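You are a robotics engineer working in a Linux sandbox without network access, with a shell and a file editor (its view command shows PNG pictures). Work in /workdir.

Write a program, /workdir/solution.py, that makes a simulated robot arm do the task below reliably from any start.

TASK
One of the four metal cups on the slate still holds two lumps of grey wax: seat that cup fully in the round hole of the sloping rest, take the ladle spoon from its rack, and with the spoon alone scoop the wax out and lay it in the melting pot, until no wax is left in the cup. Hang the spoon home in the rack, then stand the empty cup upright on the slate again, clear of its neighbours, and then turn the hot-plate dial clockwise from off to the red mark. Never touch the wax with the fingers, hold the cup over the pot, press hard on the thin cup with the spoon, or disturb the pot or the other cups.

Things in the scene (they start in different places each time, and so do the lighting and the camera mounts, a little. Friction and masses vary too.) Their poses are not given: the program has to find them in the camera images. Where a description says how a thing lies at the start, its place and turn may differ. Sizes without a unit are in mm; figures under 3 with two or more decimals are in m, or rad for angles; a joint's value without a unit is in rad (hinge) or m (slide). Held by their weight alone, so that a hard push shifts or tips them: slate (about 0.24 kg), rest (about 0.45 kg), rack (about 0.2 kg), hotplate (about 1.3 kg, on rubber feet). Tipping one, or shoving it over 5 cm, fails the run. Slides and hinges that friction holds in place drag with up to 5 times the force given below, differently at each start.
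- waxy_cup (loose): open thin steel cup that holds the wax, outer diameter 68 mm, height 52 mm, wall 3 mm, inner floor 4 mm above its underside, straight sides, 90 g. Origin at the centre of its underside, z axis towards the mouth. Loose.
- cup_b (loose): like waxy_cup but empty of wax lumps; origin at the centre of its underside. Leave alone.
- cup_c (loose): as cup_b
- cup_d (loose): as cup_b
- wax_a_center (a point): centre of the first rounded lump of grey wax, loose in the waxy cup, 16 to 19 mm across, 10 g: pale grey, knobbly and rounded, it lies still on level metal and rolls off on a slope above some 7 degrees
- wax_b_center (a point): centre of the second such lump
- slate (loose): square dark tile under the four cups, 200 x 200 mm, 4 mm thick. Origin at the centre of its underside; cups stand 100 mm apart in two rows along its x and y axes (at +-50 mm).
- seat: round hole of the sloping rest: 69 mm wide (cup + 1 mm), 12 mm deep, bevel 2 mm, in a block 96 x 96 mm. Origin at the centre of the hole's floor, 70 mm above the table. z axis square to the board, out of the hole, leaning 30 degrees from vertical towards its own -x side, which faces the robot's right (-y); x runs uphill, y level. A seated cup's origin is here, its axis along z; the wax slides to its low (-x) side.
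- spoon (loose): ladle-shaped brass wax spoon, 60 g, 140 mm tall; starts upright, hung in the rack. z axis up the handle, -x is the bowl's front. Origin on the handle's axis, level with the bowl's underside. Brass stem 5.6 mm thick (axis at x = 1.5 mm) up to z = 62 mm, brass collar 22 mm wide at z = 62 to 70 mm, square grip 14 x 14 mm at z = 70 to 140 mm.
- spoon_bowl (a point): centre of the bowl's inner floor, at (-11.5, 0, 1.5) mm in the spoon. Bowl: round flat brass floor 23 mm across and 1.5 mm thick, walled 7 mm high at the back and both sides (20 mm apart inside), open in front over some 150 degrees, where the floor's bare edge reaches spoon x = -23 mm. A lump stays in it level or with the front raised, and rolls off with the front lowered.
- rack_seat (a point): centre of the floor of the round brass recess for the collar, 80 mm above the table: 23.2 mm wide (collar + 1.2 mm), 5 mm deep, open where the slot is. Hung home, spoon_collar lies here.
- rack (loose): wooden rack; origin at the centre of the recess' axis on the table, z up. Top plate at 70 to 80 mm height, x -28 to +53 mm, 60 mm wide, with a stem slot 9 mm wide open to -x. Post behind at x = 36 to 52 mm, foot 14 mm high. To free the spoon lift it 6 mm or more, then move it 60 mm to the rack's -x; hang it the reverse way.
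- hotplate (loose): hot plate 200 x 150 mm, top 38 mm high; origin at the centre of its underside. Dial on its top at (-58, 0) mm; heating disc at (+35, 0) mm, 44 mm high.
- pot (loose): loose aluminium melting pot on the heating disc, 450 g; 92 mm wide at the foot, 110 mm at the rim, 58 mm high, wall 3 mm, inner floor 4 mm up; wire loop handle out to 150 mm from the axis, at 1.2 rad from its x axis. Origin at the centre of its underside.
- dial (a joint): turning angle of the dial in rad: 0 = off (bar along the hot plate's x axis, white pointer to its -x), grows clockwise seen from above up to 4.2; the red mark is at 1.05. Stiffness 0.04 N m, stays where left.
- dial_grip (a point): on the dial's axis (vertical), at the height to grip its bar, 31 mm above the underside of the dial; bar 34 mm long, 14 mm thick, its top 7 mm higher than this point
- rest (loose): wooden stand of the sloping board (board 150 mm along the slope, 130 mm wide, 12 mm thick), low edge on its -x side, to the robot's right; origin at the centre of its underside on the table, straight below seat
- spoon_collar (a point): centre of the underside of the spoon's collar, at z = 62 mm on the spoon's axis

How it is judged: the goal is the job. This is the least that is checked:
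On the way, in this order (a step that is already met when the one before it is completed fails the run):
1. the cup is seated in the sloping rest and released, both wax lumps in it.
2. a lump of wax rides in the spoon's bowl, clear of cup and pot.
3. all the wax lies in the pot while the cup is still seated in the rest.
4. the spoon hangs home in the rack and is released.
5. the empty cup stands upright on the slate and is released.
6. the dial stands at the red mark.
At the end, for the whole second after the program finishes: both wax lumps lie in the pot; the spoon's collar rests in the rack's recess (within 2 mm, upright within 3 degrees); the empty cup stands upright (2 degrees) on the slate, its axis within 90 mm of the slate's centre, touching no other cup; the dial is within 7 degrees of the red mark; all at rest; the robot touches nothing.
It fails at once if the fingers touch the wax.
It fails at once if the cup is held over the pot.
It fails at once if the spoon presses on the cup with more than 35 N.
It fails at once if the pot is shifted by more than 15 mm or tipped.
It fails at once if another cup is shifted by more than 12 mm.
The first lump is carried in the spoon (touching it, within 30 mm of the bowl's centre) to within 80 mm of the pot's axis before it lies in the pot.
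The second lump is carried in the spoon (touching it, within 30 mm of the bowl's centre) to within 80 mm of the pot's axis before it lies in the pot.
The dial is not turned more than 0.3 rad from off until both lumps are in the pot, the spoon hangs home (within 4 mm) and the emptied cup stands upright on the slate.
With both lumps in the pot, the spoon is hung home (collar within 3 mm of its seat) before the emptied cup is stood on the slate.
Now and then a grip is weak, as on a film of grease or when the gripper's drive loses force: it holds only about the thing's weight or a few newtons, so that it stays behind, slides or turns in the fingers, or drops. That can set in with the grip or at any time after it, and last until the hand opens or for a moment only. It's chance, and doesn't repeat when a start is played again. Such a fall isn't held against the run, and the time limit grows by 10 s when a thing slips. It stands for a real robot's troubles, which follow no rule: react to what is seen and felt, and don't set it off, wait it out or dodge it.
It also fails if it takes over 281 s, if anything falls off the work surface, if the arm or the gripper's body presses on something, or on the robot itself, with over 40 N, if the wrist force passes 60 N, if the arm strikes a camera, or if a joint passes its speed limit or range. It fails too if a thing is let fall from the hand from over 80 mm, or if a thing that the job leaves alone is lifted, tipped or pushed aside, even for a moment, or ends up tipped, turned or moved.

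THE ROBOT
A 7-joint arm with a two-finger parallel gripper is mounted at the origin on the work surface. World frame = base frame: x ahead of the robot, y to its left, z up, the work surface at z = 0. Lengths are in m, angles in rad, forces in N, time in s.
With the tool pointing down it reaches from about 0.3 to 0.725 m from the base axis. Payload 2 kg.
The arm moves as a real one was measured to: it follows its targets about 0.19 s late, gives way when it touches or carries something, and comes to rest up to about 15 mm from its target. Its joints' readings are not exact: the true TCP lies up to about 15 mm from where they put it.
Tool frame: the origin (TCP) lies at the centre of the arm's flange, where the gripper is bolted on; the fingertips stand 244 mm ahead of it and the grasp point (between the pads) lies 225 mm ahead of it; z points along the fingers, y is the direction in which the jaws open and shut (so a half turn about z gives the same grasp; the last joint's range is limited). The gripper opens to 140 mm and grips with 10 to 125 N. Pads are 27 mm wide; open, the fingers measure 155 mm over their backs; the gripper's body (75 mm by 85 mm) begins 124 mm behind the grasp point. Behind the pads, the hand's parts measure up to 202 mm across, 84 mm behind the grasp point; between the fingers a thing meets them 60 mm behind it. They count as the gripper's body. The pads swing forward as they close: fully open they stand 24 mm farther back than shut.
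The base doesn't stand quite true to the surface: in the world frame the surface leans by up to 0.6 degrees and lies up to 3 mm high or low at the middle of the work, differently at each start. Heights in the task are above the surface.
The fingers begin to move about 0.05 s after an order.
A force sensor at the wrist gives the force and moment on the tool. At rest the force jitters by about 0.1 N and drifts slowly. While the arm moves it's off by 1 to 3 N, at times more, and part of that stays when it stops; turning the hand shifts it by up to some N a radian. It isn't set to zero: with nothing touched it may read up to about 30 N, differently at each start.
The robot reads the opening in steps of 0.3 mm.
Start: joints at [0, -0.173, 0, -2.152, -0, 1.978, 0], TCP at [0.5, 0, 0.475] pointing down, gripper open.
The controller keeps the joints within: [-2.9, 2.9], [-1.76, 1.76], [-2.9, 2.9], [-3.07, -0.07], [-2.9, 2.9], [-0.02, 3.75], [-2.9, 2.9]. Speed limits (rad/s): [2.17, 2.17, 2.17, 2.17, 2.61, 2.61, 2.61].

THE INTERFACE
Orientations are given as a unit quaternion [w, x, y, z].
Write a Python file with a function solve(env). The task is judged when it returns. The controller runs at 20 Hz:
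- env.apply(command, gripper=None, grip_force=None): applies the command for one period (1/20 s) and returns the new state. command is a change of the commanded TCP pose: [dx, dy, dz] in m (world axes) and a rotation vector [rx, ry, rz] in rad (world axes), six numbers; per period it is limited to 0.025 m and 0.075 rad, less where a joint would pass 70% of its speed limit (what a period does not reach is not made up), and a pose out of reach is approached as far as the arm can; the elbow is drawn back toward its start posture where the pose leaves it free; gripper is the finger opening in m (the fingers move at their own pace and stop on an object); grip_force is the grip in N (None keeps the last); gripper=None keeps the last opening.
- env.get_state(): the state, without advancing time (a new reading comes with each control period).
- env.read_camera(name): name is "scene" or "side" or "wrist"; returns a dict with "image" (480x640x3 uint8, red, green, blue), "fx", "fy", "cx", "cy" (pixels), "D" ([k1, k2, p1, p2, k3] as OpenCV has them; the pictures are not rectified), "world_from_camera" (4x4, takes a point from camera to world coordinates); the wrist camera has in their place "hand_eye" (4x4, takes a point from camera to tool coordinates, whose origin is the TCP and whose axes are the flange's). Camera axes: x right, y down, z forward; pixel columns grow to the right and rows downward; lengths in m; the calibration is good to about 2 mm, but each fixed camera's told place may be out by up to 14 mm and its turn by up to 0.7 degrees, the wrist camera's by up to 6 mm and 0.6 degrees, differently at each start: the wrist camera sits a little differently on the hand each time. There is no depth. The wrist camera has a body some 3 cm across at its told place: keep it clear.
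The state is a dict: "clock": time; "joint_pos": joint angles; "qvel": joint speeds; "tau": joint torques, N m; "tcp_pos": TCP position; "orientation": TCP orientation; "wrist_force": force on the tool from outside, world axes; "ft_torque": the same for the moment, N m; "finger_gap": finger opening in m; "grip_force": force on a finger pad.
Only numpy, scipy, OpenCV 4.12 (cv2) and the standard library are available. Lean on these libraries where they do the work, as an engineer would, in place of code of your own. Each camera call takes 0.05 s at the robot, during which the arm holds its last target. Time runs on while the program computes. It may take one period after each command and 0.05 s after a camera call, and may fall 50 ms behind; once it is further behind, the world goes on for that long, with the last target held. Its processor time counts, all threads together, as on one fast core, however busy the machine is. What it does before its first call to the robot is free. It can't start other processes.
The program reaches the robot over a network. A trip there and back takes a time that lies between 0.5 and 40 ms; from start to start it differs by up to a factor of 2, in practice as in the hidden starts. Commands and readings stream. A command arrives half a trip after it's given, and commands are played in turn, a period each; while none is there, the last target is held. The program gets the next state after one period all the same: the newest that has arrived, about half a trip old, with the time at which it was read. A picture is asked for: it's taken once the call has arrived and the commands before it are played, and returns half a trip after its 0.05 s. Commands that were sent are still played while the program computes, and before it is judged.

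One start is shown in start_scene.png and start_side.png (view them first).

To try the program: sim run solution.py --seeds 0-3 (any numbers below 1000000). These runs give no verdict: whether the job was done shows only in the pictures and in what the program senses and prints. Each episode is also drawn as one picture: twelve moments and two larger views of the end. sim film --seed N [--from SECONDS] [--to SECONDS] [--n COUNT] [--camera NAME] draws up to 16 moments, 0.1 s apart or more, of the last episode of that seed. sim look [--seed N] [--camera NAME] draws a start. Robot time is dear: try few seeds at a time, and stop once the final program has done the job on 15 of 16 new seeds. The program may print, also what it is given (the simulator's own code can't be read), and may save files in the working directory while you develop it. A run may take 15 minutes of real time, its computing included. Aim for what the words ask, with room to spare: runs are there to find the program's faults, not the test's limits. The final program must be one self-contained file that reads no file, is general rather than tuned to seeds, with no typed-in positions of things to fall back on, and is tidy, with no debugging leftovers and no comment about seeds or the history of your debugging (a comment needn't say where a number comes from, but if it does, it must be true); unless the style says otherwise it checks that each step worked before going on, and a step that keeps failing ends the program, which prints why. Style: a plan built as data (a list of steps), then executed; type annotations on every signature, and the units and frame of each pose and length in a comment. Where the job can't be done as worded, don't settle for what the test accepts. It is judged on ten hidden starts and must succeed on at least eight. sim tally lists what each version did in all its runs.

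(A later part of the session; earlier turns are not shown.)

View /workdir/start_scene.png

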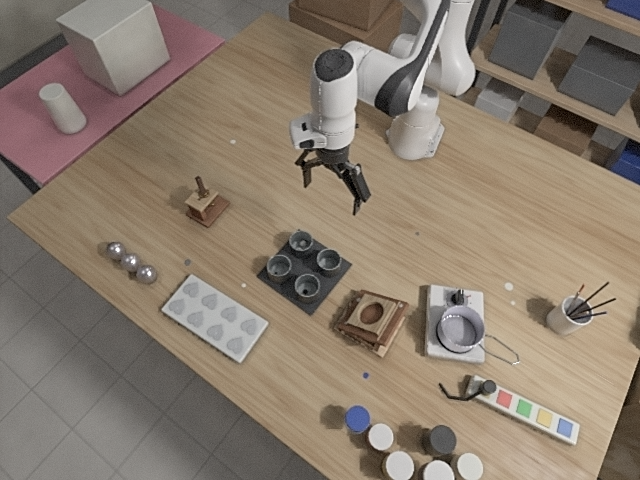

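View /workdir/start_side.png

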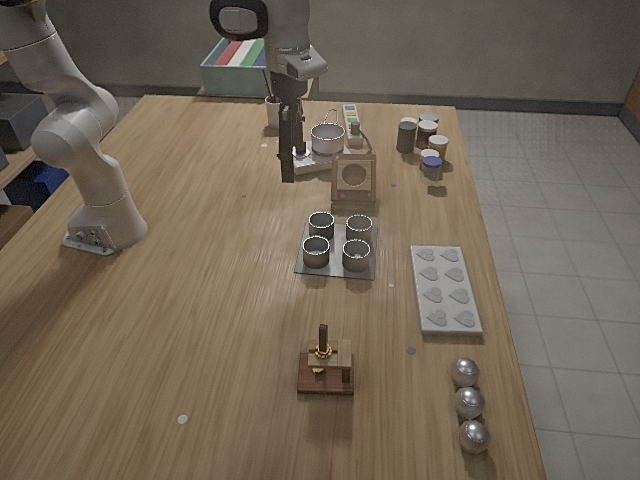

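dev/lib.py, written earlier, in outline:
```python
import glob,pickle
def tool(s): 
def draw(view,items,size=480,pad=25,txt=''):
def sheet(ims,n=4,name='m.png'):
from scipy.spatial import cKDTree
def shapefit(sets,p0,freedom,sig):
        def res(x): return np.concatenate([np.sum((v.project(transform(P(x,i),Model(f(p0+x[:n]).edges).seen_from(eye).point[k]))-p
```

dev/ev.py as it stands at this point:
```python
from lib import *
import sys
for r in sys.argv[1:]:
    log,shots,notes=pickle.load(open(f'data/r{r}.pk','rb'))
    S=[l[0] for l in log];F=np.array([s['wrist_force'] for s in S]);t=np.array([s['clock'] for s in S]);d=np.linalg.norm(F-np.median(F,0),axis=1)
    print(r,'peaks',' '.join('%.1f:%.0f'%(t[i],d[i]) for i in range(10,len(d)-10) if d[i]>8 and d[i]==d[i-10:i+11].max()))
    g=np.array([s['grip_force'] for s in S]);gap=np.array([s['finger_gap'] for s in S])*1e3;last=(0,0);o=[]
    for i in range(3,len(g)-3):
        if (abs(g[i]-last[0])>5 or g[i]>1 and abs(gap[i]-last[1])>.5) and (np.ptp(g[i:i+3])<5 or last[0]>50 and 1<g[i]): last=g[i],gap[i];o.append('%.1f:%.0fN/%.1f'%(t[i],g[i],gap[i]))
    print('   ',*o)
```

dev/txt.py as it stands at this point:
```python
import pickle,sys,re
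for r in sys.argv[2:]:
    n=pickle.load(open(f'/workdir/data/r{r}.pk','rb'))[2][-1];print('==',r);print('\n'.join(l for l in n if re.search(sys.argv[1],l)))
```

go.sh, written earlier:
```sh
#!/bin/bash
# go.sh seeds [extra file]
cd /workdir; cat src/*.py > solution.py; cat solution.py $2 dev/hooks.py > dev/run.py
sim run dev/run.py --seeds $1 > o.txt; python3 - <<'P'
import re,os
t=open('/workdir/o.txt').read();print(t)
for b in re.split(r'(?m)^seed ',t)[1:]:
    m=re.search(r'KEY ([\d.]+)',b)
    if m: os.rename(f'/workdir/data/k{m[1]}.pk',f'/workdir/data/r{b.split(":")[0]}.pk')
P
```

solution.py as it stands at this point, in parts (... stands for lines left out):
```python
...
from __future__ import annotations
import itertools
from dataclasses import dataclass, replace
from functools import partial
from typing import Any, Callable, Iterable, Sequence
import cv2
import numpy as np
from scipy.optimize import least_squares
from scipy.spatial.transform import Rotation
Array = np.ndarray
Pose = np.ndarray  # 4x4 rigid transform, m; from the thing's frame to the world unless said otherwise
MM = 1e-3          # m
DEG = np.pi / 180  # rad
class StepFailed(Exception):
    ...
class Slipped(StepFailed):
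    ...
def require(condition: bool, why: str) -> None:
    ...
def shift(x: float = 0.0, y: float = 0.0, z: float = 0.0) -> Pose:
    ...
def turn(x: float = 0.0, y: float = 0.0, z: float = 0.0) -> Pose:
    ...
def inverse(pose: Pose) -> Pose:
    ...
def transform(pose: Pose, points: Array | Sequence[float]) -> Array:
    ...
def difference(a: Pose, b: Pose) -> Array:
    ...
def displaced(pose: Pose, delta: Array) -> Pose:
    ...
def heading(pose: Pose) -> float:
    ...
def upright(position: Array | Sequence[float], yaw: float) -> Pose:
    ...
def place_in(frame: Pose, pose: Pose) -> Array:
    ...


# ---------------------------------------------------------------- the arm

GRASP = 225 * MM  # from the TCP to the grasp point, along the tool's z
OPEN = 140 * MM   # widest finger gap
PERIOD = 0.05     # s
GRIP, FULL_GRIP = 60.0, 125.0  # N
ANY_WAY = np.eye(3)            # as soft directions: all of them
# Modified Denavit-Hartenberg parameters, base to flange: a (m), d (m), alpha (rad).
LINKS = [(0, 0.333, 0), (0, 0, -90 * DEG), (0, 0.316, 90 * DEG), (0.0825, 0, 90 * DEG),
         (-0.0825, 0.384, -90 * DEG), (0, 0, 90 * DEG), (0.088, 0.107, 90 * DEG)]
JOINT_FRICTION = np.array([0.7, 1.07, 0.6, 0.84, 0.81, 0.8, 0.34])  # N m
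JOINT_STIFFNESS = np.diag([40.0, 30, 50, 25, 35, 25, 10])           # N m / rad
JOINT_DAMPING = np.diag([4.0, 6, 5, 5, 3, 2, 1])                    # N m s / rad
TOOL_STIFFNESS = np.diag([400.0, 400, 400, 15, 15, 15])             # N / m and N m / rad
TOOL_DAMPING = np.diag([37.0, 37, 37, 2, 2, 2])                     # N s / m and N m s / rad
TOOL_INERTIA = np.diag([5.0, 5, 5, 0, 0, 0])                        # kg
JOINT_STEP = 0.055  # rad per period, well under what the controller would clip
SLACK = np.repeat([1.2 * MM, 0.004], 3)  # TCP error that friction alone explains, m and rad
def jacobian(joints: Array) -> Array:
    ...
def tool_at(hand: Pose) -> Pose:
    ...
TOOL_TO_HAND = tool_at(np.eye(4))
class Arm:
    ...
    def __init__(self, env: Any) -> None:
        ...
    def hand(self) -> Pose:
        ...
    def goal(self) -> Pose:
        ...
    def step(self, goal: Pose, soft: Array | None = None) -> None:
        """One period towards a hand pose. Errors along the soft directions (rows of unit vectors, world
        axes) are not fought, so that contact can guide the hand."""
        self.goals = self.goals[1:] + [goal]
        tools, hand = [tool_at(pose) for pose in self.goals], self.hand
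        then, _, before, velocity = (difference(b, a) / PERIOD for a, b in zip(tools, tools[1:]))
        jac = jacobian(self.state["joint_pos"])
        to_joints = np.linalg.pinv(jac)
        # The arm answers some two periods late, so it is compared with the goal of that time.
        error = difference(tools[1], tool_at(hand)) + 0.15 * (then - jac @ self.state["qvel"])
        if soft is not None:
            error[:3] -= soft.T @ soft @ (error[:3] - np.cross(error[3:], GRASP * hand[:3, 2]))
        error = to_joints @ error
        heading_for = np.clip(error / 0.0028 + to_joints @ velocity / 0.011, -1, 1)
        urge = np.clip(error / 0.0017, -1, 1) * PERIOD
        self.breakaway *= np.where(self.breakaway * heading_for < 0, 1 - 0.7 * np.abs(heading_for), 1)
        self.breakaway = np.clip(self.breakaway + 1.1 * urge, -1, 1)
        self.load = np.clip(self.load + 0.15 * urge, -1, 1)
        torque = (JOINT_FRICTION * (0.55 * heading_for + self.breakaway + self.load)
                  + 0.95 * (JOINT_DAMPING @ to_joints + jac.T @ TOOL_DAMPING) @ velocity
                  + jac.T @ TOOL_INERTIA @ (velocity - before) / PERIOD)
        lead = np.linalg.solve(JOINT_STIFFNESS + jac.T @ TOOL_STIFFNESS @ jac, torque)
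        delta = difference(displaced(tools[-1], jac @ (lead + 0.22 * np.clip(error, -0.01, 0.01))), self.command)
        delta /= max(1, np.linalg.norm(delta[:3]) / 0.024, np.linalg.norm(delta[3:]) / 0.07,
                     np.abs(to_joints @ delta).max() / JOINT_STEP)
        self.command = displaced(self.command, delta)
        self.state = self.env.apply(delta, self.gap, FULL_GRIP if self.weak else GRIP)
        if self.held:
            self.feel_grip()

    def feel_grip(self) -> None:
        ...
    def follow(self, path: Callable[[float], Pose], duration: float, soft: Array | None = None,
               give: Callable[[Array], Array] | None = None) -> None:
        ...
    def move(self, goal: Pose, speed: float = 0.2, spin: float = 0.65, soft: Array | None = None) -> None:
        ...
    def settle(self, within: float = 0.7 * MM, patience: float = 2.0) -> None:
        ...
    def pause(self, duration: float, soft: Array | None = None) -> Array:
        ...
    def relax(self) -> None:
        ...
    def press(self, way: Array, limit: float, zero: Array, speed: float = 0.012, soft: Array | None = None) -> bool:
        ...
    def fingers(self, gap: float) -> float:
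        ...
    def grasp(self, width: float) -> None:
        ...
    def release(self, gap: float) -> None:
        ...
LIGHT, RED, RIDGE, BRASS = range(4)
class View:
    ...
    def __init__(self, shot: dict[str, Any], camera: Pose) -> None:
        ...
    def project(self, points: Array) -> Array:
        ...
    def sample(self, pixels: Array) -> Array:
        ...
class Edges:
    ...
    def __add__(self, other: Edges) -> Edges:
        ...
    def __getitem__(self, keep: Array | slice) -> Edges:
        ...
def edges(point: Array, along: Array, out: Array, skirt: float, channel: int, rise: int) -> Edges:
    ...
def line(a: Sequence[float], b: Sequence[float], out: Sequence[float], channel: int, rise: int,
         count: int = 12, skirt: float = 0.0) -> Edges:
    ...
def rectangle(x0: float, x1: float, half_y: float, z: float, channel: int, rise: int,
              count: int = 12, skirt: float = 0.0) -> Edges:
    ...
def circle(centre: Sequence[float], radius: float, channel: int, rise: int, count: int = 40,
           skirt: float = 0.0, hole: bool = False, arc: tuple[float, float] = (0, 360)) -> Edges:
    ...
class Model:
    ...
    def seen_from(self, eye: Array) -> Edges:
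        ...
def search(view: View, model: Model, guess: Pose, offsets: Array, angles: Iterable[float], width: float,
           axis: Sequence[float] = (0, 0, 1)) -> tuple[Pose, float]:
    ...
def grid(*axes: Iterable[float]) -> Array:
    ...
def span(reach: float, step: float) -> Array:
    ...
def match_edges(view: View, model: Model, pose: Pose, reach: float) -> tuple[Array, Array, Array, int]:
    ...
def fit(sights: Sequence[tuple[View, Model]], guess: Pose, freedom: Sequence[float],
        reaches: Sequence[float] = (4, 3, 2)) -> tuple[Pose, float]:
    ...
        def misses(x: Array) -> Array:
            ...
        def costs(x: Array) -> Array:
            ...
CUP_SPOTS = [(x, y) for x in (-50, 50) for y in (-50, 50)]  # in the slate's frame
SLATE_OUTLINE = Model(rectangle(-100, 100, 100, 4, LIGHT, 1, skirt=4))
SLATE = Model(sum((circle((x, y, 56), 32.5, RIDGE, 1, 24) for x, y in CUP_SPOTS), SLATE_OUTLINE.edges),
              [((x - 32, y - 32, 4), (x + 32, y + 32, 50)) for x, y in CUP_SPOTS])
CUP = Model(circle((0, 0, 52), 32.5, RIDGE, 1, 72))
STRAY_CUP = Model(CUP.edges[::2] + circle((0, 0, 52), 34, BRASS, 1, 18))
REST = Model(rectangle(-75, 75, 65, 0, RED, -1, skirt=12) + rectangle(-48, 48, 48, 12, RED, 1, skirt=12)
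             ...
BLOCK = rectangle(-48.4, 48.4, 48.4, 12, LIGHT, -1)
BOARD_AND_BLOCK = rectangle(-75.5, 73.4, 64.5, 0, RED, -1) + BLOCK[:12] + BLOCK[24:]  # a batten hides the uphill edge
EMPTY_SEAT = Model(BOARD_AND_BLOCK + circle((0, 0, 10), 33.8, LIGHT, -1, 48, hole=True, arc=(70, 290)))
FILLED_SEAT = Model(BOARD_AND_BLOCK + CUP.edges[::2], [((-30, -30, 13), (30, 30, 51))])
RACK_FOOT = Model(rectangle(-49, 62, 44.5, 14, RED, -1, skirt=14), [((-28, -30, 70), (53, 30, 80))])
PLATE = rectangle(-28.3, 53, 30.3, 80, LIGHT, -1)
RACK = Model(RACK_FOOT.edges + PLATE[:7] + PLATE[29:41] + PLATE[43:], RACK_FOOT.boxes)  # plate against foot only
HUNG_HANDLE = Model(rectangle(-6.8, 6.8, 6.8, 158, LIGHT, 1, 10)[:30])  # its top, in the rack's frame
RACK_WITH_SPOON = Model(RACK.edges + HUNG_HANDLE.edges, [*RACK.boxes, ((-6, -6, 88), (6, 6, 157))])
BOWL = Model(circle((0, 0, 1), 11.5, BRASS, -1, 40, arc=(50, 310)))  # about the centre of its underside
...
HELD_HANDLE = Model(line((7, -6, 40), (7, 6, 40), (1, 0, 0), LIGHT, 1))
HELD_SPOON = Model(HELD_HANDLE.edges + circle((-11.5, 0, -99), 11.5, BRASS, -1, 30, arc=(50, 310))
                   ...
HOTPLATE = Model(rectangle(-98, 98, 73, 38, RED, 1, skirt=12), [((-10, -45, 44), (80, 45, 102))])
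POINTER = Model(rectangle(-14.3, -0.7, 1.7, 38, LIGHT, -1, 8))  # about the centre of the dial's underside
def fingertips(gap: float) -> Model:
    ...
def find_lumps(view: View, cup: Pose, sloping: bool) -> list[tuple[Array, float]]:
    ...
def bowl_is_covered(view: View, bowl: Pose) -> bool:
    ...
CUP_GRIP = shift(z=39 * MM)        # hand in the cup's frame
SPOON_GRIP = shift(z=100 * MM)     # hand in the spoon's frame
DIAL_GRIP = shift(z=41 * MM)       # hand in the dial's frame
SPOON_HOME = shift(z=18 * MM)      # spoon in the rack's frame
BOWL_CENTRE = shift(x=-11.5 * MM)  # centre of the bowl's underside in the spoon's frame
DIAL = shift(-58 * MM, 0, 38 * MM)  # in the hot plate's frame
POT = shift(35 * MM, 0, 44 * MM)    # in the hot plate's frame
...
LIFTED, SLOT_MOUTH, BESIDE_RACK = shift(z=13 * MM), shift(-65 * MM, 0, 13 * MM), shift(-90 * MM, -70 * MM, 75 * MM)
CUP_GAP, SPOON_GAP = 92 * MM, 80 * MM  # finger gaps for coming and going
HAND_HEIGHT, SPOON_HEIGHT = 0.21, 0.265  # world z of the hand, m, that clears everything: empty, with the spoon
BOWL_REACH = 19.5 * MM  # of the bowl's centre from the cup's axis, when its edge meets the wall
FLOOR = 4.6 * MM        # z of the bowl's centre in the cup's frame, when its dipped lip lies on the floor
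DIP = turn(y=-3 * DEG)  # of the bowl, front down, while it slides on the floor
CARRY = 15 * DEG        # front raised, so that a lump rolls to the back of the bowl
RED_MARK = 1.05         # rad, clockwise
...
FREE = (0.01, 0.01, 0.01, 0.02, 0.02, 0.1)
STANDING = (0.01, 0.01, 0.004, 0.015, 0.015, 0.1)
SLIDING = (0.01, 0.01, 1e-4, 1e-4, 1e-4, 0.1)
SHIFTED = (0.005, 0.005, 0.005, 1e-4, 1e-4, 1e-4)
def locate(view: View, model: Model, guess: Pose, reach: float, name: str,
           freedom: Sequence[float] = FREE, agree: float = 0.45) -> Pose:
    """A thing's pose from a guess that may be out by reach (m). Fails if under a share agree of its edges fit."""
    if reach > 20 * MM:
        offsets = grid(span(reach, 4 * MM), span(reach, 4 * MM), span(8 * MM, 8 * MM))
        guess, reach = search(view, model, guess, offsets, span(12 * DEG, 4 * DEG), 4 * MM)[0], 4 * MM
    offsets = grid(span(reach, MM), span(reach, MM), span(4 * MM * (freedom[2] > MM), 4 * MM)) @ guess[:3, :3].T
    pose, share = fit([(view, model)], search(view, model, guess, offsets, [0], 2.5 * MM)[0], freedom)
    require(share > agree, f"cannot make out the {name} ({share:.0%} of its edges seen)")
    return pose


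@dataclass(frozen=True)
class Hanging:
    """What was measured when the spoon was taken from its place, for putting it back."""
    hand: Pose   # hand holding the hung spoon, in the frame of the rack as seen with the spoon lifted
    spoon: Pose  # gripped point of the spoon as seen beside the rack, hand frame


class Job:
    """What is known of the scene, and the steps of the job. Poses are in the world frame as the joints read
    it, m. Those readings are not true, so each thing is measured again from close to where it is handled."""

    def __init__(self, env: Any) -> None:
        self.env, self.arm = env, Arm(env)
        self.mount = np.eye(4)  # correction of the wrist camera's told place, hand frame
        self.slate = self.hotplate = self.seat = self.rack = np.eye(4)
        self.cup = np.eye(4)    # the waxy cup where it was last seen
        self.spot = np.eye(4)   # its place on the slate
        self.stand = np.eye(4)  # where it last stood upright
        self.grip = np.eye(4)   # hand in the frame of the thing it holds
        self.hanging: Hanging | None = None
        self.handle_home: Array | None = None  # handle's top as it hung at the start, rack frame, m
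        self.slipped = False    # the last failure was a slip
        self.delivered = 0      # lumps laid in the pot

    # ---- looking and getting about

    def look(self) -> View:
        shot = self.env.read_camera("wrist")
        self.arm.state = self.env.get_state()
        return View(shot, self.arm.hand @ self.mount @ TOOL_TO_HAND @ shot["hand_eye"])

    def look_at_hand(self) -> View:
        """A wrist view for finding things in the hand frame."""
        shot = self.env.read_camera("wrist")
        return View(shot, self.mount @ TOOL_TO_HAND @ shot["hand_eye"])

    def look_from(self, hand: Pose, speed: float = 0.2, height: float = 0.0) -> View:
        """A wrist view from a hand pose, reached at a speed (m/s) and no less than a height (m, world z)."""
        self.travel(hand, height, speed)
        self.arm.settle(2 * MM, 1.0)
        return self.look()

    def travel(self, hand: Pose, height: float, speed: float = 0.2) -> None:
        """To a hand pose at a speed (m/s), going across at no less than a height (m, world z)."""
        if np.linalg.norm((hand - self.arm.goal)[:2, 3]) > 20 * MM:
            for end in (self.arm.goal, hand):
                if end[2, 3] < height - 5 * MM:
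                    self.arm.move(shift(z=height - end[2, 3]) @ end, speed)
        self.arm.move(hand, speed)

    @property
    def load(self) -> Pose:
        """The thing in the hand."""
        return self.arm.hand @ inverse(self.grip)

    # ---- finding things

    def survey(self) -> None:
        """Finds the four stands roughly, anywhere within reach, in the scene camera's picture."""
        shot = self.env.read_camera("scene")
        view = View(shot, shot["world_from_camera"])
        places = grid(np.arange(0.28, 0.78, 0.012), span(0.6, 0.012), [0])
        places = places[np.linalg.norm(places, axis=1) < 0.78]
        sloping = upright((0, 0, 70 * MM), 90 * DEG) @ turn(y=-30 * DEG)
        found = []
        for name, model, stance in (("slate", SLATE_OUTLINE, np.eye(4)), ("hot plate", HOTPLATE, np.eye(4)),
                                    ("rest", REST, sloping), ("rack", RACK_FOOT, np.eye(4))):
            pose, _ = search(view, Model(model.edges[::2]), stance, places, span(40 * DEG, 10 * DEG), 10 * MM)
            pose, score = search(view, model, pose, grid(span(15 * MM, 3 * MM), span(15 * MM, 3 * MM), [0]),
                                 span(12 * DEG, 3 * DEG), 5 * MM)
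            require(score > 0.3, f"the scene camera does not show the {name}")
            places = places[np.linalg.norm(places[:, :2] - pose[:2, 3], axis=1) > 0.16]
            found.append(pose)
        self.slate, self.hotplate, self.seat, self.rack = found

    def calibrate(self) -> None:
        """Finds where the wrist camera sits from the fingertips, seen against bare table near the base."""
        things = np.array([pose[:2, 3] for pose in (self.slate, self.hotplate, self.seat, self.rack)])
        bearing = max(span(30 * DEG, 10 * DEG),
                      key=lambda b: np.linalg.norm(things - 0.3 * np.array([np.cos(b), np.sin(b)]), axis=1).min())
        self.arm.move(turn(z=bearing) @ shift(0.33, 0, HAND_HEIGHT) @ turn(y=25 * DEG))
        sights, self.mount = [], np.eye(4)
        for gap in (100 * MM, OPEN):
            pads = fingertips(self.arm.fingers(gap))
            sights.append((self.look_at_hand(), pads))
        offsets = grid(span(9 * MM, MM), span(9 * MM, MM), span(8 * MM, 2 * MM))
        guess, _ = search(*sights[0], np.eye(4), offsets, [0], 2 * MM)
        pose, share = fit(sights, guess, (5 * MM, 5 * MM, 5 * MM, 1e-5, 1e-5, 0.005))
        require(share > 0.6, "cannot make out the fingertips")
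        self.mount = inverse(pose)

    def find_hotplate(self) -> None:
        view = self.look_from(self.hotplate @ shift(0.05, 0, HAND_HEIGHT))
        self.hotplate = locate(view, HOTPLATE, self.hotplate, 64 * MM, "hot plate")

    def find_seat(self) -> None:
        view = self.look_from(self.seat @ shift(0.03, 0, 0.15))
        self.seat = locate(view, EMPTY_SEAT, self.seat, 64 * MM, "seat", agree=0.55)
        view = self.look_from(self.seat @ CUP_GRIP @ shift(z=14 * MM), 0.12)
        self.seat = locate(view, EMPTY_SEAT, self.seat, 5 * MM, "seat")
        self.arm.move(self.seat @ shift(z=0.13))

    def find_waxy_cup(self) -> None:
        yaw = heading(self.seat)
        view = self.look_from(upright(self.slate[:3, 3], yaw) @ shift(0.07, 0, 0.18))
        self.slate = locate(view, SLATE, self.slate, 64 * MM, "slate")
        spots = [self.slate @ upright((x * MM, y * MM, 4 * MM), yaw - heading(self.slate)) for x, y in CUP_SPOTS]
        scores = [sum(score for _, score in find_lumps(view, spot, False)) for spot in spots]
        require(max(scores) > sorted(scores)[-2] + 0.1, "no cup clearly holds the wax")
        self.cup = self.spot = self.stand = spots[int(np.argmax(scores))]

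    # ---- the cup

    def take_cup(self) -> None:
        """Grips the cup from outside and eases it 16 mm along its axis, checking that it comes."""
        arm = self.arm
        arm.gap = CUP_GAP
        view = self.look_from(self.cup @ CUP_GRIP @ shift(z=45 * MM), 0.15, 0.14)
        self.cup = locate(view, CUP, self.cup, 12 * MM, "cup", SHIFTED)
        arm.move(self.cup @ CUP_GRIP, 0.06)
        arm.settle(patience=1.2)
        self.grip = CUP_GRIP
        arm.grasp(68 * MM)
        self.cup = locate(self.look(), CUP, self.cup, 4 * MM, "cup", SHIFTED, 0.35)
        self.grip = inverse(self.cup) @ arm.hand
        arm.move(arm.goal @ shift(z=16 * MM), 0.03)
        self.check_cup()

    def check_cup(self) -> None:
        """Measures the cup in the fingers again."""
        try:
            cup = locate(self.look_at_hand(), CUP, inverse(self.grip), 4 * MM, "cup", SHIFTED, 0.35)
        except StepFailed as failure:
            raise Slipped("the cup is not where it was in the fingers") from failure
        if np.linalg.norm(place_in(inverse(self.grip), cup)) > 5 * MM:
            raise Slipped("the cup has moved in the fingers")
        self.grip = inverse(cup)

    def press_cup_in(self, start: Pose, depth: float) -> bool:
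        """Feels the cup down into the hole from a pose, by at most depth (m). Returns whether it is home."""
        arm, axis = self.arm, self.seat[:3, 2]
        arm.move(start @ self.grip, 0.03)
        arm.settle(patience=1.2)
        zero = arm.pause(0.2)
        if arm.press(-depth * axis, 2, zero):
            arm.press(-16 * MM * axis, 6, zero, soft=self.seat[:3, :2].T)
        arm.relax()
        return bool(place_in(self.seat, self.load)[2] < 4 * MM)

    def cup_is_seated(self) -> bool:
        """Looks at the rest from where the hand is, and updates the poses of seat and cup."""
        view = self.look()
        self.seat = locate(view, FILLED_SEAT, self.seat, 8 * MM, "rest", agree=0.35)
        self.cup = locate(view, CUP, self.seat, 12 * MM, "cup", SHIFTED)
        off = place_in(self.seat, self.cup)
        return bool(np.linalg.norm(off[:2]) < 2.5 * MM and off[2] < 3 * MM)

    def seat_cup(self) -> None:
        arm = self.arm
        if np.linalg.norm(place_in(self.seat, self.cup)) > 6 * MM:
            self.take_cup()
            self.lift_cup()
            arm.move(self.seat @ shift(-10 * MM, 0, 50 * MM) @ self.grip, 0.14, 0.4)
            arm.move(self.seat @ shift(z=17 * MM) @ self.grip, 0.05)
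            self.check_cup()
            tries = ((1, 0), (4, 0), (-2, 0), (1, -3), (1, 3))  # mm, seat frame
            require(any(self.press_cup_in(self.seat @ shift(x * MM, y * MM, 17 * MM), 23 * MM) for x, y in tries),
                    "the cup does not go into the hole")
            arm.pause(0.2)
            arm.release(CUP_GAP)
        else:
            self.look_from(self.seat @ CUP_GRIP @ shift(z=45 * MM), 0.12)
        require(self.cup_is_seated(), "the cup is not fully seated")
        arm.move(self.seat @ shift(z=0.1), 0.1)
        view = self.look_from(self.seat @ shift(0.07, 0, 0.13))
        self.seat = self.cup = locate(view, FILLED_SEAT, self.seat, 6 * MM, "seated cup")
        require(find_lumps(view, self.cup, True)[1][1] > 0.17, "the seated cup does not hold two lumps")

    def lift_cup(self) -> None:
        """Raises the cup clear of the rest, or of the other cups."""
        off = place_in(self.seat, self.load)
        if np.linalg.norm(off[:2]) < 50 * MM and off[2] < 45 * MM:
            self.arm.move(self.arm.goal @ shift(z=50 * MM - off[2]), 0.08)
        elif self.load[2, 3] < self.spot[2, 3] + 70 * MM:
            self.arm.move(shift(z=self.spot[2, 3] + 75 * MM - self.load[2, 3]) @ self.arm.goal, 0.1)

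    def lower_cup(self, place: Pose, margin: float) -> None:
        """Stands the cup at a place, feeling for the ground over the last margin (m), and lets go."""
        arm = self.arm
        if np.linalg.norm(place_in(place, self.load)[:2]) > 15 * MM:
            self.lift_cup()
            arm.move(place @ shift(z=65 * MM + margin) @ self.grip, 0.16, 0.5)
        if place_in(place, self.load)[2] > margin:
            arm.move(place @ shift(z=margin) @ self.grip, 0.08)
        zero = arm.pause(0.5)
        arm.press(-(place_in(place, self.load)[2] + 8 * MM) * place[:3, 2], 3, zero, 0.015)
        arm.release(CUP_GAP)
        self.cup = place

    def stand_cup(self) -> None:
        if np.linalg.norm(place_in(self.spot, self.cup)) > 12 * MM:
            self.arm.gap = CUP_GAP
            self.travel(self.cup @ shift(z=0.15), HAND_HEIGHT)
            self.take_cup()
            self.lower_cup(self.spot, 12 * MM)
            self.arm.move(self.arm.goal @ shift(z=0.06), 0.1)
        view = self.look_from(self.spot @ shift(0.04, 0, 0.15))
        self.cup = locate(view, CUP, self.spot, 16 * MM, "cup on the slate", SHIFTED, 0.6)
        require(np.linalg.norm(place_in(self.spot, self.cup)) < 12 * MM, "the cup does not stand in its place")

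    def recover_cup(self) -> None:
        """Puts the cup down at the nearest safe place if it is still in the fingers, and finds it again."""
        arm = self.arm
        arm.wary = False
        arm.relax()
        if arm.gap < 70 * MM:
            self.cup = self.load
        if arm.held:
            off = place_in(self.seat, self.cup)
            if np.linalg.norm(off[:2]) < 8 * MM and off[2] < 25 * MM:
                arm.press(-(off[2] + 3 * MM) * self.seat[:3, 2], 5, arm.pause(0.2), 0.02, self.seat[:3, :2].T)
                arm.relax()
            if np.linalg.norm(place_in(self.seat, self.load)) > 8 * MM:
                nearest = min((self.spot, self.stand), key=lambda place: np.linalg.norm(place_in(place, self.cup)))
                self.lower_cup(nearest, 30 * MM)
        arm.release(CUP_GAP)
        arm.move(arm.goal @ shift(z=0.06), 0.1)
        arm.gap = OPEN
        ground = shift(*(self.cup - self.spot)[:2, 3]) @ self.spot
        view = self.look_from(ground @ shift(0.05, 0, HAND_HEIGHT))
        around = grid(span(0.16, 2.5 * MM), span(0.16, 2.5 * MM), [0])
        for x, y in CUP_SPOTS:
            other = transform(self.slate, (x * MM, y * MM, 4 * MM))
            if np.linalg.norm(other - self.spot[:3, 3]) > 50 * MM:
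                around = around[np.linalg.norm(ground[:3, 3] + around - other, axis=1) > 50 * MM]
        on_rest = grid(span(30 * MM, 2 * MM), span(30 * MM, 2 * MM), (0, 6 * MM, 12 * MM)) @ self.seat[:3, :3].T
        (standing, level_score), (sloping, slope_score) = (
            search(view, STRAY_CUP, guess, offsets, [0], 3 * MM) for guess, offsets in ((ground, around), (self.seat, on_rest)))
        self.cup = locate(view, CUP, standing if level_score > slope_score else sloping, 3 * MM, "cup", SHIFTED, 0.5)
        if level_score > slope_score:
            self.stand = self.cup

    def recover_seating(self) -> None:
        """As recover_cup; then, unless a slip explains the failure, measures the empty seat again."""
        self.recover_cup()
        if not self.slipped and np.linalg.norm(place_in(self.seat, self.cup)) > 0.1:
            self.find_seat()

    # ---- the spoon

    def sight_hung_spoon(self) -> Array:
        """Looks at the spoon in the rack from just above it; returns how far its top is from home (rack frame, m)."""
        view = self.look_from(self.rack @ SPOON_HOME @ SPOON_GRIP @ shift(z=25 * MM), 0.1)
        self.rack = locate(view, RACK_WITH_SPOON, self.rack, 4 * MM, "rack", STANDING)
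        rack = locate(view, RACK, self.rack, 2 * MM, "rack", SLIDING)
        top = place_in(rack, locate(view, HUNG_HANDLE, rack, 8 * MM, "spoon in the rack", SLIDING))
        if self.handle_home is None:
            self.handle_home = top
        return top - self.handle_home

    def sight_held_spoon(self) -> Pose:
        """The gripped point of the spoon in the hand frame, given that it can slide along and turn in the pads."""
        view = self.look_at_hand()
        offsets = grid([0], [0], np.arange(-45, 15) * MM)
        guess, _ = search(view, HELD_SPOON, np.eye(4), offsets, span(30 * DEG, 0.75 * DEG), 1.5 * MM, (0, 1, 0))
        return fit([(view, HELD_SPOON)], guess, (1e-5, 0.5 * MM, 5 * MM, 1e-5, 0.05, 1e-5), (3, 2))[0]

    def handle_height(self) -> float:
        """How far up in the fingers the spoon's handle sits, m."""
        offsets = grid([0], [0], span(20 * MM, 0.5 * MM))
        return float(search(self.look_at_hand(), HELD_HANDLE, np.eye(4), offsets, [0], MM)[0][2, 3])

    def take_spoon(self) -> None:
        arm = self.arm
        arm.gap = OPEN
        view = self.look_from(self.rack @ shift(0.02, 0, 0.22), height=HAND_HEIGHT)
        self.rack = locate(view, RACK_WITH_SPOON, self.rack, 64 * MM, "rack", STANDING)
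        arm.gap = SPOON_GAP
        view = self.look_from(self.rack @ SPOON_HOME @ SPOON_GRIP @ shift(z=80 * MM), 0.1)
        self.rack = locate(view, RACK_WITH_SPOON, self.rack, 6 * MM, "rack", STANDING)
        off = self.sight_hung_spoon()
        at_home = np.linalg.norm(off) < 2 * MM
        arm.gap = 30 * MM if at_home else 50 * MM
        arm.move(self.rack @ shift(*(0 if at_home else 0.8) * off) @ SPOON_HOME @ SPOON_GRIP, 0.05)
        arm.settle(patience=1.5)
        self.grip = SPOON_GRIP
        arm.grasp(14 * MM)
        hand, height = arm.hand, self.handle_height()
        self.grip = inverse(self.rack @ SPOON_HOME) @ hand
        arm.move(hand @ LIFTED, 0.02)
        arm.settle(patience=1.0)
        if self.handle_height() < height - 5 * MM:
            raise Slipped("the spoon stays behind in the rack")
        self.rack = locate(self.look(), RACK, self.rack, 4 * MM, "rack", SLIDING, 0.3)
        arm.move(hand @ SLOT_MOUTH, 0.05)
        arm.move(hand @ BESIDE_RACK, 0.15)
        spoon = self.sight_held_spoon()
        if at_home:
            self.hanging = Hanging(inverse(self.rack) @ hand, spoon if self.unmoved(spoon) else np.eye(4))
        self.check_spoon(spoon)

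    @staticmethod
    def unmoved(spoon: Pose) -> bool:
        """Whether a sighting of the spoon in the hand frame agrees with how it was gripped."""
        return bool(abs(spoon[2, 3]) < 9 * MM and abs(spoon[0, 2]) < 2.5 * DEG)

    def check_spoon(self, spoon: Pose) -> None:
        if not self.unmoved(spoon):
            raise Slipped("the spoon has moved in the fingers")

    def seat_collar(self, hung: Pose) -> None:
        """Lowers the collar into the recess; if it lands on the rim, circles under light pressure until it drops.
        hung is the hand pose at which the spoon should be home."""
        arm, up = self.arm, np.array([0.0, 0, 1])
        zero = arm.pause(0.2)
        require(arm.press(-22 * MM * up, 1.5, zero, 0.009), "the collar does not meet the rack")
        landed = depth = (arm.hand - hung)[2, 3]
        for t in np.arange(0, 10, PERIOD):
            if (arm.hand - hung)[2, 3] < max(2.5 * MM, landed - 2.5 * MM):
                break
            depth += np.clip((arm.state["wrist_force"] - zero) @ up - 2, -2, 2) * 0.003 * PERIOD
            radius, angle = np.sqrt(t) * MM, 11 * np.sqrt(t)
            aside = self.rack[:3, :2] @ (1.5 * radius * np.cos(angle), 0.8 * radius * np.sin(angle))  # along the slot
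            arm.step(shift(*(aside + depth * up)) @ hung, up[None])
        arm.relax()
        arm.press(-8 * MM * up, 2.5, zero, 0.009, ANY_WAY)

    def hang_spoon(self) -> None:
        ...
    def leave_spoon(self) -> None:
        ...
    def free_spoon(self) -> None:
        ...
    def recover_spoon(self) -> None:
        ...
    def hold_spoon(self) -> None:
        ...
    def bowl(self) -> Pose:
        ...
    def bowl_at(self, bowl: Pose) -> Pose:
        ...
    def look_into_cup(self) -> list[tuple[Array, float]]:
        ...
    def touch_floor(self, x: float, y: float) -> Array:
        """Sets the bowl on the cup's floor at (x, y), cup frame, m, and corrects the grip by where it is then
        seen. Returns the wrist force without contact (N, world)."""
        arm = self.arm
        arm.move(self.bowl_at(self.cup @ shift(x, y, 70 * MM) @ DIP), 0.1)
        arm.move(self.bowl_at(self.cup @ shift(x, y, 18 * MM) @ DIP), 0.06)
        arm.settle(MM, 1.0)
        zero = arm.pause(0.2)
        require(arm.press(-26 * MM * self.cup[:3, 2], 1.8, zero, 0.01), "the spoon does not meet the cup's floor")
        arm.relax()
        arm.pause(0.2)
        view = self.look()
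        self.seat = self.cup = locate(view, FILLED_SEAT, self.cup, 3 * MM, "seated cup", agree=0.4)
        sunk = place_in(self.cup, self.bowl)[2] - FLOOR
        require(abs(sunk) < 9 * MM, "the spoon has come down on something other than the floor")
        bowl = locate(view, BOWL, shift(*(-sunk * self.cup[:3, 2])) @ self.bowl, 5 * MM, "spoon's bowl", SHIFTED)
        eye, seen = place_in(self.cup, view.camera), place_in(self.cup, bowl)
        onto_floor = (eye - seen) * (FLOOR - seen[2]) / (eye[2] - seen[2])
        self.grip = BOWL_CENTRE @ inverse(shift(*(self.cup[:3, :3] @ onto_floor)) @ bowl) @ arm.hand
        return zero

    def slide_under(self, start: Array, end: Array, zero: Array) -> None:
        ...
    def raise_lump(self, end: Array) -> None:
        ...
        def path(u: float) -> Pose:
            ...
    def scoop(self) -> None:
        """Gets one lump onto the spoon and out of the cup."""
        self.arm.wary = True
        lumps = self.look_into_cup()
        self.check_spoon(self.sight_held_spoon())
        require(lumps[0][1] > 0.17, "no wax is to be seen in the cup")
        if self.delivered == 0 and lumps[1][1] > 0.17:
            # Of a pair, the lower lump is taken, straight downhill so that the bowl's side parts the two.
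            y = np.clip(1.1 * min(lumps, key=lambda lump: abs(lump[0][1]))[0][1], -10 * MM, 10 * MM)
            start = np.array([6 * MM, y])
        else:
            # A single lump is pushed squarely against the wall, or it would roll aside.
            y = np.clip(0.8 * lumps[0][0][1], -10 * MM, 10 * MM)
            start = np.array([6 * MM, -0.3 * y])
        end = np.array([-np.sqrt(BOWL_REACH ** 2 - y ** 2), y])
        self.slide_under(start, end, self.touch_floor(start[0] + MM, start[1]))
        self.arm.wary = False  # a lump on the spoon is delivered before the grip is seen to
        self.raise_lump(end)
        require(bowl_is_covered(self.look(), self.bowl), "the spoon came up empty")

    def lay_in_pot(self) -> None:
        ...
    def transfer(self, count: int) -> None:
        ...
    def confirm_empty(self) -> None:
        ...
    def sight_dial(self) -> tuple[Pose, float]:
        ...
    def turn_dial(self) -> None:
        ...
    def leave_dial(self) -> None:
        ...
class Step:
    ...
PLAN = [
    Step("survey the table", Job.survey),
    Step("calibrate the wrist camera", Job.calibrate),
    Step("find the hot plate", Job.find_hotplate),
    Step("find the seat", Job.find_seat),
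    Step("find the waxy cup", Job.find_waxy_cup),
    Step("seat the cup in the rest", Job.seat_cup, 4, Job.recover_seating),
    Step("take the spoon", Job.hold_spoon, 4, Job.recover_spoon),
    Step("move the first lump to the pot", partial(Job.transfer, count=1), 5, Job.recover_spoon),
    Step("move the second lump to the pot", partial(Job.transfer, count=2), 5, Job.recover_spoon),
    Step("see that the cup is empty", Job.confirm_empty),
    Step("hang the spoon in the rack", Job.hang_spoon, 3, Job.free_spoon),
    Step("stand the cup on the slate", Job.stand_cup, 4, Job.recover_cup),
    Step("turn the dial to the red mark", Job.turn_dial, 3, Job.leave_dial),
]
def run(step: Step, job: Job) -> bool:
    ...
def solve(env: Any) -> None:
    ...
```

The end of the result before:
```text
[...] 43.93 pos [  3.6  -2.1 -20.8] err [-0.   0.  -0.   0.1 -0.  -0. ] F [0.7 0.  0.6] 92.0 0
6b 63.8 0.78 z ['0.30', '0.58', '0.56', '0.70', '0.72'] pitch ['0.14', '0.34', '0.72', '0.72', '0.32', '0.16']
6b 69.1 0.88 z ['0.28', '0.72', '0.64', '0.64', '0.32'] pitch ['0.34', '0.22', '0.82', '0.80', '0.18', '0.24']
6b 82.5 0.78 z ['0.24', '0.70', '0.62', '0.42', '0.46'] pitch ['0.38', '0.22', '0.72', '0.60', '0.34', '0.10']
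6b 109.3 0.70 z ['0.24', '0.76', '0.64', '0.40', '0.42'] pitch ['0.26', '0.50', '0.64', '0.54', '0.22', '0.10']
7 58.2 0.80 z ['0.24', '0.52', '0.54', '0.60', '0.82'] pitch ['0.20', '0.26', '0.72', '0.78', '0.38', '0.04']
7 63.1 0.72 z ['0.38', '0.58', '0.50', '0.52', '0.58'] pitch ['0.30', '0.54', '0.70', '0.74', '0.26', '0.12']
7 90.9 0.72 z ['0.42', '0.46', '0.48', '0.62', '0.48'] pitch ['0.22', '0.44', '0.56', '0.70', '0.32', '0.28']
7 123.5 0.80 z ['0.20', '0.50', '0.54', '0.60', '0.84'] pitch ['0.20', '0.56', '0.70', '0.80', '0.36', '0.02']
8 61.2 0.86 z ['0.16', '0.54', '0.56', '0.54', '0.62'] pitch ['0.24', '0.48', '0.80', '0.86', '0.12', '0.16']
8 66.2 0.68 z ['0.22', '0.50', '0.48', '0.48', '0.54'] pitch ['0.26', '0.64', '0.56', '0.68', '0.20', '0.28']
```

```bash
cd /workdir && cat > dev/cop.py <<'E'
from lib import *
import sys
for r in sys.argv[1:]:
  log,shots,notes=load(r);t=np.array([l[0]['clock'] for l in log])
  for line in notes[-1]:
    if 'press_cup' in line:
        print(r,line);k=np.searchsorted(t,float(line.split()[0]))
        L=log[k-3][2];z=np.array([place_in(L,l[2])[2] for l in log[k-70:k]]);i0=k-70+np.where(z>z.max()-.001)[0][-1]
        W=lambda i:np.r_[log[i][0]['wrist_force'],log[i][0]['ft_torque']];w0=np.mean([W(i) for i in range(i0-5,i0)],0)
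        for i in range(i0,k):
            w=W(i)-w0;C=log[i][2];F=w[:3]@C[:3,:3];M=(w[3:]-np.cross(C[:3,3]-log[i][0]['tcp_pos'],w[:3]))@C[:3,:3]
            if F[2]>2 and i%2: print('  %.2f'%t[i],place_in(L,C)*1e3,'F',F,'cop',np.round(np.array([-M[1],M[0]])/F[2]*1e3))
E
python3 dev/cop.py 8 6b 7
```

```text
8 39.4 press_cup_in [ 2.17 -3.7   8.84]
Traceback (most recent call last):
ValueError: not enough values to unpack (expected 2, got 1)

During handling of the above exception, another exception occurred:

Traceback (most recent call last):
  File "/workdir/dev/cop.py", line 8, in <module>
    L=log[k-3][2];z=np.array([place_in(L,l[2])[2] for l in log[k-70:k]]);i0=k-70+np.where(z>z.max()-.001)[0][-1]
                              ~~~~~~~~^^^^^^^^
  File "<string>", line 88, in place_in
  File "<string>", line 56, in inverse
numpy.linalg.LinAlgError: 1-dimensional array given. Array must be at least two-dimensional
```

```bash
cd /workdir && sed -i 's/^  log,shots,notes=load(r);/  log,shots,notes=load(r);log=[(l[0],0,tool(l[0])@inverse(TOOL_TO_HAND)@shift(z=-.039)) for l in log];/' dev/cop.py; python3 dev/cop.py 8 6b 7
```

```text
8 39.4 press_cup_in [ 2.17 -3.7   8.84]
  38.98 [-0.31  1.62  0.3 ] F [0.25 0.58 3.09] cop [-42.   0.]
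  39.08 [-0.28  0.65  0.26] F [0.26 0.74 4.33] cop [-10.  10.]
  39.18 [-0.29  0.19  0.21] F [0.53 0.84 4.55] cop [-30.   8.]
  39.28 [ 0.  0. -0.] F [0.51 1.23 5.66] cop [-11.  -4.]
  39.38 [ 0.61 -0.73 -0.46] F [0.63 1.36 6.42] cop [-8. -1.]
8 43.4 press_cup_in [ 4.31 -1.63 -3.7 ]
  41.98 [ 0.3   1.96 12.29] F [0.58 0.37 4.07] cop [15. 61.]
  42.98 [-0.86  0.66  0.39] F [0.44 0.45 3.03] cop [19. 76.]
  43.08 [-0.71  0.6   0.38] F [-0.26  0.38  3.01] cop [-10.  65.]
  43.18 [-0.38  0.38  0.22] F [0.13 0.4  4.34] cop [-7. 82.]
  43.28 [ 0.  0. -0.] F [0.19 0.93 5.39] cop [10. 77.]
  43.38 [ 0.19 -0.15 -0.14] F [0.34 1.37 6.82] cop [21. 68.]
6b 45.8 press_cup_in [ 1.73 -0.32 -2.08]
  45.42 [-0.12  0.08  0.02] F [ 1.82  1.77 11.28] cop [ 3. 68.]
  45.52 [ 0.02 -0.    0.03] F [0.4  1.57 3.95] cop [-39.  60.]
  45.62 [0.   0.01 0.02] F [0.58 1.77 4.49] cop [-5. 42.]
  45.73 [ 0.02 -0.01 -0.03] F [0.61 2.14 6.6 ] cop [-4. 64.]
7 41.5 press_cup_in [ 0.56 -0.65 -2.25]
  41.03 [-0.13  0.29  0.1 ] F [0.06 0.42 2.31] cop [-12.  66.]
  41.13 [-0.11  0.16  0.11] F [-0.01  1.02  2.87] cop [31. 21.]
  41.23 [-0.07  0.1   0.09] F [0.13 1.21 3.72] cop [26. 30.]
  41.33 [0.01 0.01 0.02] F [0.34 2.14 5.18] cop [14. 35.]
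  41.43 [ 0.05 -0.08 -0.04] F [0.7  2.24 6.22] cop [20. 39.]
```

```bash
cd /workdir && python3 - <<'E'
exec(open('dev/sub.py').read())
sub(B,"GRIP, FULL_GRIP = 60.0, 125.0  # N\nANY_WAY = np.eye(3)            # as soft directions: all of them","GRIP = 60.0       # N\nANY_WAY = np.eye(3)  # as soft directions: all of them")
sub(B,"FULL_GRIP if self.weak else GRIP","GRIP")
sub(J,"((1, 0), (4, 0), (-2, 0), (1, -3), (1, 3))","((2, 0), (4.5, 0), (-1, 0), (2, -3), (2, 3))")
between(J,"        spoon = self.sight_held_spoon()\n        if at_home:","    def seat_collar",'''        self.spoon = self.sight_held_spoon()
        unmoved = abs(self.spoon[2, 3]) < 9 * MM and abs(self.spoon[0, 2]) < 2.5 * DEG
        if at_home:
            self.hanging = Hanging(inverse(self.rack) @ hand, self.spoon if unmoved else np.eye(4))
        if not unmoved:
            raise Slipped("the spoon sits badly in the fingers")

    def check_spoon(self) -> None:
        """Sees that the spoon still sits in the fingers as it did when it was taken."""
        freedom = (1e-5, 0.5 * MM, 2 * MM, 1e-5, 0.01, 1e-5)
        if fit([(self.look_at_hand(), HELD_SPOON)], self.spoon, freedom, (3, 2))[1] < 0.42:
            raise Slipped("the spoon has moved in the fingers")

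''')
sub(J,"self.check_spoon(self.sight_held_spoon())","self.check_spoon()")
sub(J,"        self.hanging: Hanging | None = None\n","        self.spoon = np.eye(4)  # gripped point of the spoon as seen when it was taken, hand frame\n        self.hanging: Hanging | None = None\n")
sub(J,'''        require(abs(sunk) < 9 * MM, "the spoon has come down on something other than the floor")
        bowl = locate(view, BOWL, shift(*(-sunk * self.cup[:3, 2])) @ self.bowl, 5 * MM, "spoon's bowl", SHIFTED)
''','''        if abs(sunk) > 9 * MM:
            raise Slipped("the spoon meets the cup's floor at the wrong height")
        bowl = self.find_held(view, BOWL, shift(*(-sunk * self.cup[:3, 2])) @ self.bowl, "spoon's bowl")
''')
between(J,'''        try:
            cup = locate(self.look_at_hand()''',"        if np.linalg.norm(place_in(inverse(self.grip), cup))",'''        cup = self.find_held(self.look_at_hand(), CUP, inverse(self.grip), "cup")
''')
sub(J,'''    # ---- finding things
''','''    @staticmethod
    def find_held(view: View, model: Model, guess: Pose, name: str) -> Pose:
        """Pose of something in the hand, in the view's frame; it has slipped if it is not near the guess."""
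        try:
            return locate(view, model, guess, 5 * MM, name, SHIFTED, 0.4)
        except StepFailed as failure:
            raise Slipped(f"the {name} is not where the fingers should hold it") from failure

    # ---- finding things
''')
sub(J,'''        require(arm.press(-26 * MM * self.cup[:3, 2], 1.8, zero, 0.01), "the spoon does not meet the cup's floor")
''','''        arm.press(-26 * MM * self.cup[:3, 2], 1.8, zero, 0.01)
''')
sub(J,"the spoon meets the cup's floor at the wrong height","the spoon does not meet the cup's floor where it should")
E
dev/go.sh 8-11; python3 dev/ev.py 8 9 10 11; python3 dev/txt.py 'press_cup|collar|hung|slide_|lumps.*-[12].*|dial|covered' 8 9 10 11
```

```text
seed 8: ran (168.44 s, 2.67 s of it while the program computed)
  peaks (forces smoothed over 0.04 s; joint_speed as a share of its limit): {'wrist_N': 6.66, 'joint_speed': 0.47}
  printed:
    130.4 s: stand the cup on the slate: the grip has lost its force
    Done after 167 s.
    KEY 1.05086
seed 9: ran (39.49 s, 1.99 s of it while the program computed)
  peaks (forces smoothed over 0.04 s; joint_speed as a share of its limit): {'wrist_N': 10.09, 'joint_speed': 0.47}
  printed:
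    20.6 s: seat the cup in the rest: the grip has lost its force
    29.8 s: seat the cup in the rest: the fingers closed to 54 mm, not 68 mm
    35.1 s: seat the cup in the rest: cannot make out the cup (18% of its edges seen)
    38.0 s: seat the cup in the rest: cannot make out the cup (28% of its edges seen)
    Stopping: could not seat the cup in the rest in 4 tries.
    KEY 1.02066
seed 10: ran (165.77 s, 2.56 s of it while the program computed)
  peaks (forces smoothed over 0.04 s; joint_speed as a share of its limit): {'wrist_N': 7.82, 'joint_speed': 0.47}
  printed:
    Done after 164 s.
    KEY 1.02161
seed 11: ran (83.38 s, 2.85 s of it while the program computed)
  peaks (forces smoothed over 0.04 s; joint_speed as a share of its limit): {'wrist_N': 6.55, 'joint_speed': 0.47}
  printed:
    49.0 s: take the spoon: the spoon sits badly in the fingers
    69.1 s: take the spoon: the spoon hangs 2.0 mm from home
    76.2 s: take the spoon: the fingers closed to 0 mm, not 14 mm
    81.9 s: take the spoon: cannot make out the spoon in the rack (37% of its edges seen)
    Stopping: could not take the spoon in 4 tries.
    KEY 0.99914
seed 8 drawn, picture: /workdir/pics/film_53_8.png
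seed 9 drawn, picture: /workdir/pics/film_53_9.png
seed 10 drawn, picture: /workdir/pics/film_53_10.png
seed 11 drawn, picture: /workdir/pics/film_53_11.png
4 run

8 peaks 
    20.4:57N/65.1 31.0:8N/67.3 31.1:0N/79.0 42.3:53N/13.3 57.9:59N/13.3 120.0:0N/15.5 130.0:58N/65.1 130.2:11N/66.7 130.2:5N/66.7 130.9:0N/68.9 139.9:61N/64.8 147.7:4N/67.0 159.1:58N/11.1 163.1:14N/13.6 163.2:0N/25.3
9 peaks 
    20.2:19N/67.0 21.5:62N/65.1 21.8:0N/69.2 29.6:2N/56.2
10 peaks 29.5:8
    20.2:60N/65.1 29.7:0N/68.9 42.3:58N/13.0 127.2:0N/17.1 137.9:60N/65.1 144.9:0N/68.9 156.1:2N/16.1 156.4:59N/11.1 160.5:0N/15.2
11 peaks 
    20.8:57N/65.1 31.6:4N/67.0 43.8:58N/13.3 66.7:0N/15.5
== 8
14.2 lumps [ 0.5 12.5] 0.53 [ -3. -14.] 0.39
14.2 lumps [ 4. -5.] 0.15 [-12.    1.5] 0.11
14.2 lumps [5.  3.5] 0.24 [ -8.  -18.5] 0.22
30.7 press_cup_in [ 3.42 -1.25 -3.01]
33.7 lumps [-21.    5.5] 0.45 [-17.5 -11.5] 0.41
40.2 sight_hung_spoon [0. 0. 0.]
52.7 lumps [-16. -12.] 0.45 [-21.   6.] 0.39
61.0 slide_under [-18.53   6.51   4.33]
68.5 covered True [0.09 0.09 0.1  0.11 0.12 0.12 0.17 0.2  0.29]
72.5 covered True [0.07 0.08 0.08 0.09 0.1  0.11 0.16 0.22 0.26]
76.5 covered False [0.9  0.91 0.92 0.92 0.92 0.92 0.92 0.93 0.96]
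80.9 lumps [-21.  -2.] 0.41 [-1.   4.5] 0.13
88.3 slide_under [-20.08  -1.73   4.36]
95.8 covered True [0.08 0.08 0.09 0.1  0.1  0.11 0.14 0.15 0.19]
99.8 covered True [0.07 0.07 0.09 0.1  0.1  0.13 0.17 0.19 0.22]
103.7 covered False [0.91 0.91 0.92 0.92 0.92 0.92 0.93 0.94 0.96]
107.9 lumps [-4.  4.] 0.09 [-10.  19.] 0.07
120.0 seat_collar [ 0.65 -0.26 -0.05]
121.5 sight_hung_spoon [0.75 0.1  0.01]
150.2 STEP turn the dial to the red mark
155.4 sight_dial 1.7
166.9 sight_dial 59.4
== 9
15.6 lumps [ 2.5 -4.5] 0.17 [-10.5 -19. ] 0.16
15.6 lumps [ 0.  14.5] 0.57 [  8.  -13.5] 0.48
15.6 lumps [ 5.  -4.5] 0.09 [-10.5  -5.5] 0.06
15.6 lumps [5.5 2.5] 0.23 [ -8.5 -18. ] 0.20
== 10
15.4 lumps [-6. 10.] 0.23 [-19.  -9.] 0.21
15.4 lumps [-0.5  6.5] 0.11 [-22.5   4.5] 0.05
15.4 lumps [-18.  -3.] 0.18 [ 4.  -5.5] 0.15
15.4 lumps [ 6.5 13.5] 0.57 [  4.  -13.5] 0.54
29.4 press_cup_in [ 1.29 -1.13 -1.76]
32.5 lumps [-19.   -8.5] 0.52 [-19.5  10. ] 0.48
39.0 sight_hung_spoon [0. 0. 0.]
53.0 lumps [-19.   -8.5] 0.49 [-19.    9.5] 0.47
60.3 slide_under [-16.92  -9.62   4.23]
67.8 covered True [0.1  0.1  0.11 0.11 0.12 0.18 0.25 0.26 0.42]
73.5 covered True [0.09 0.09 0.1  0.11 0.11 0.16 0.3  0.33 0.52]
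77.5 covered False [0.87 0.88 0.89 0.89 0.91 0.92 0.93 0.95 0.95]
82.6 lumps [-20.   -5.5] 0.46 [-3.  5.] 0.14
90.3 slide_under [-19.17  -4.67   3.88]
97.7 covered True [0.09 0.1  0.11 0.12 0.12 0.13 0.21 0.22 0.3 ]
103.4 covered True [0.09 0.09 0.1  0.11 0.11 0.14 0.22 0.28 0.41]
107.2 covered False [0.88 0.88 0.89 0.9  0.91 0.92 0.93 0.94 0.96]
112.2 lumps [-6.  4.] 0.10 [-21.5   7. ] 0.05
127.1 seat_collar [-0.73  0.14 -0.15]
128.7 sight_hung_spoon [ 0.21  0.04 -0.01]
147.4 STEP turn the dial to the red mark
152.8 sight_dial -0.4
164.2 sight_dial 61.1
== 11
14.5 lumps [ 0.  12.5] 0.56 [  0.5 -12. ] 0.41
14.5 lumps [-7.5  2.5] 0.20 [ -0.5 -16. ] 0.13
31.3 press_cup_in [ 4.27 -2.78 -3.67]
34.2 lumps [-19.5   9. ] 0.46 [-19.   -8.5] 0.33
41.1 sight_hung_spoon [0. 0. 0.]
66.6 seat_collar [-4.6   0.17 -0.24]
68.1 sight_hung_spoon [ 0.54 -1.94 -0.03]
74.0 sight_hung_spoon [-11.31  -3.34   0.12]
```

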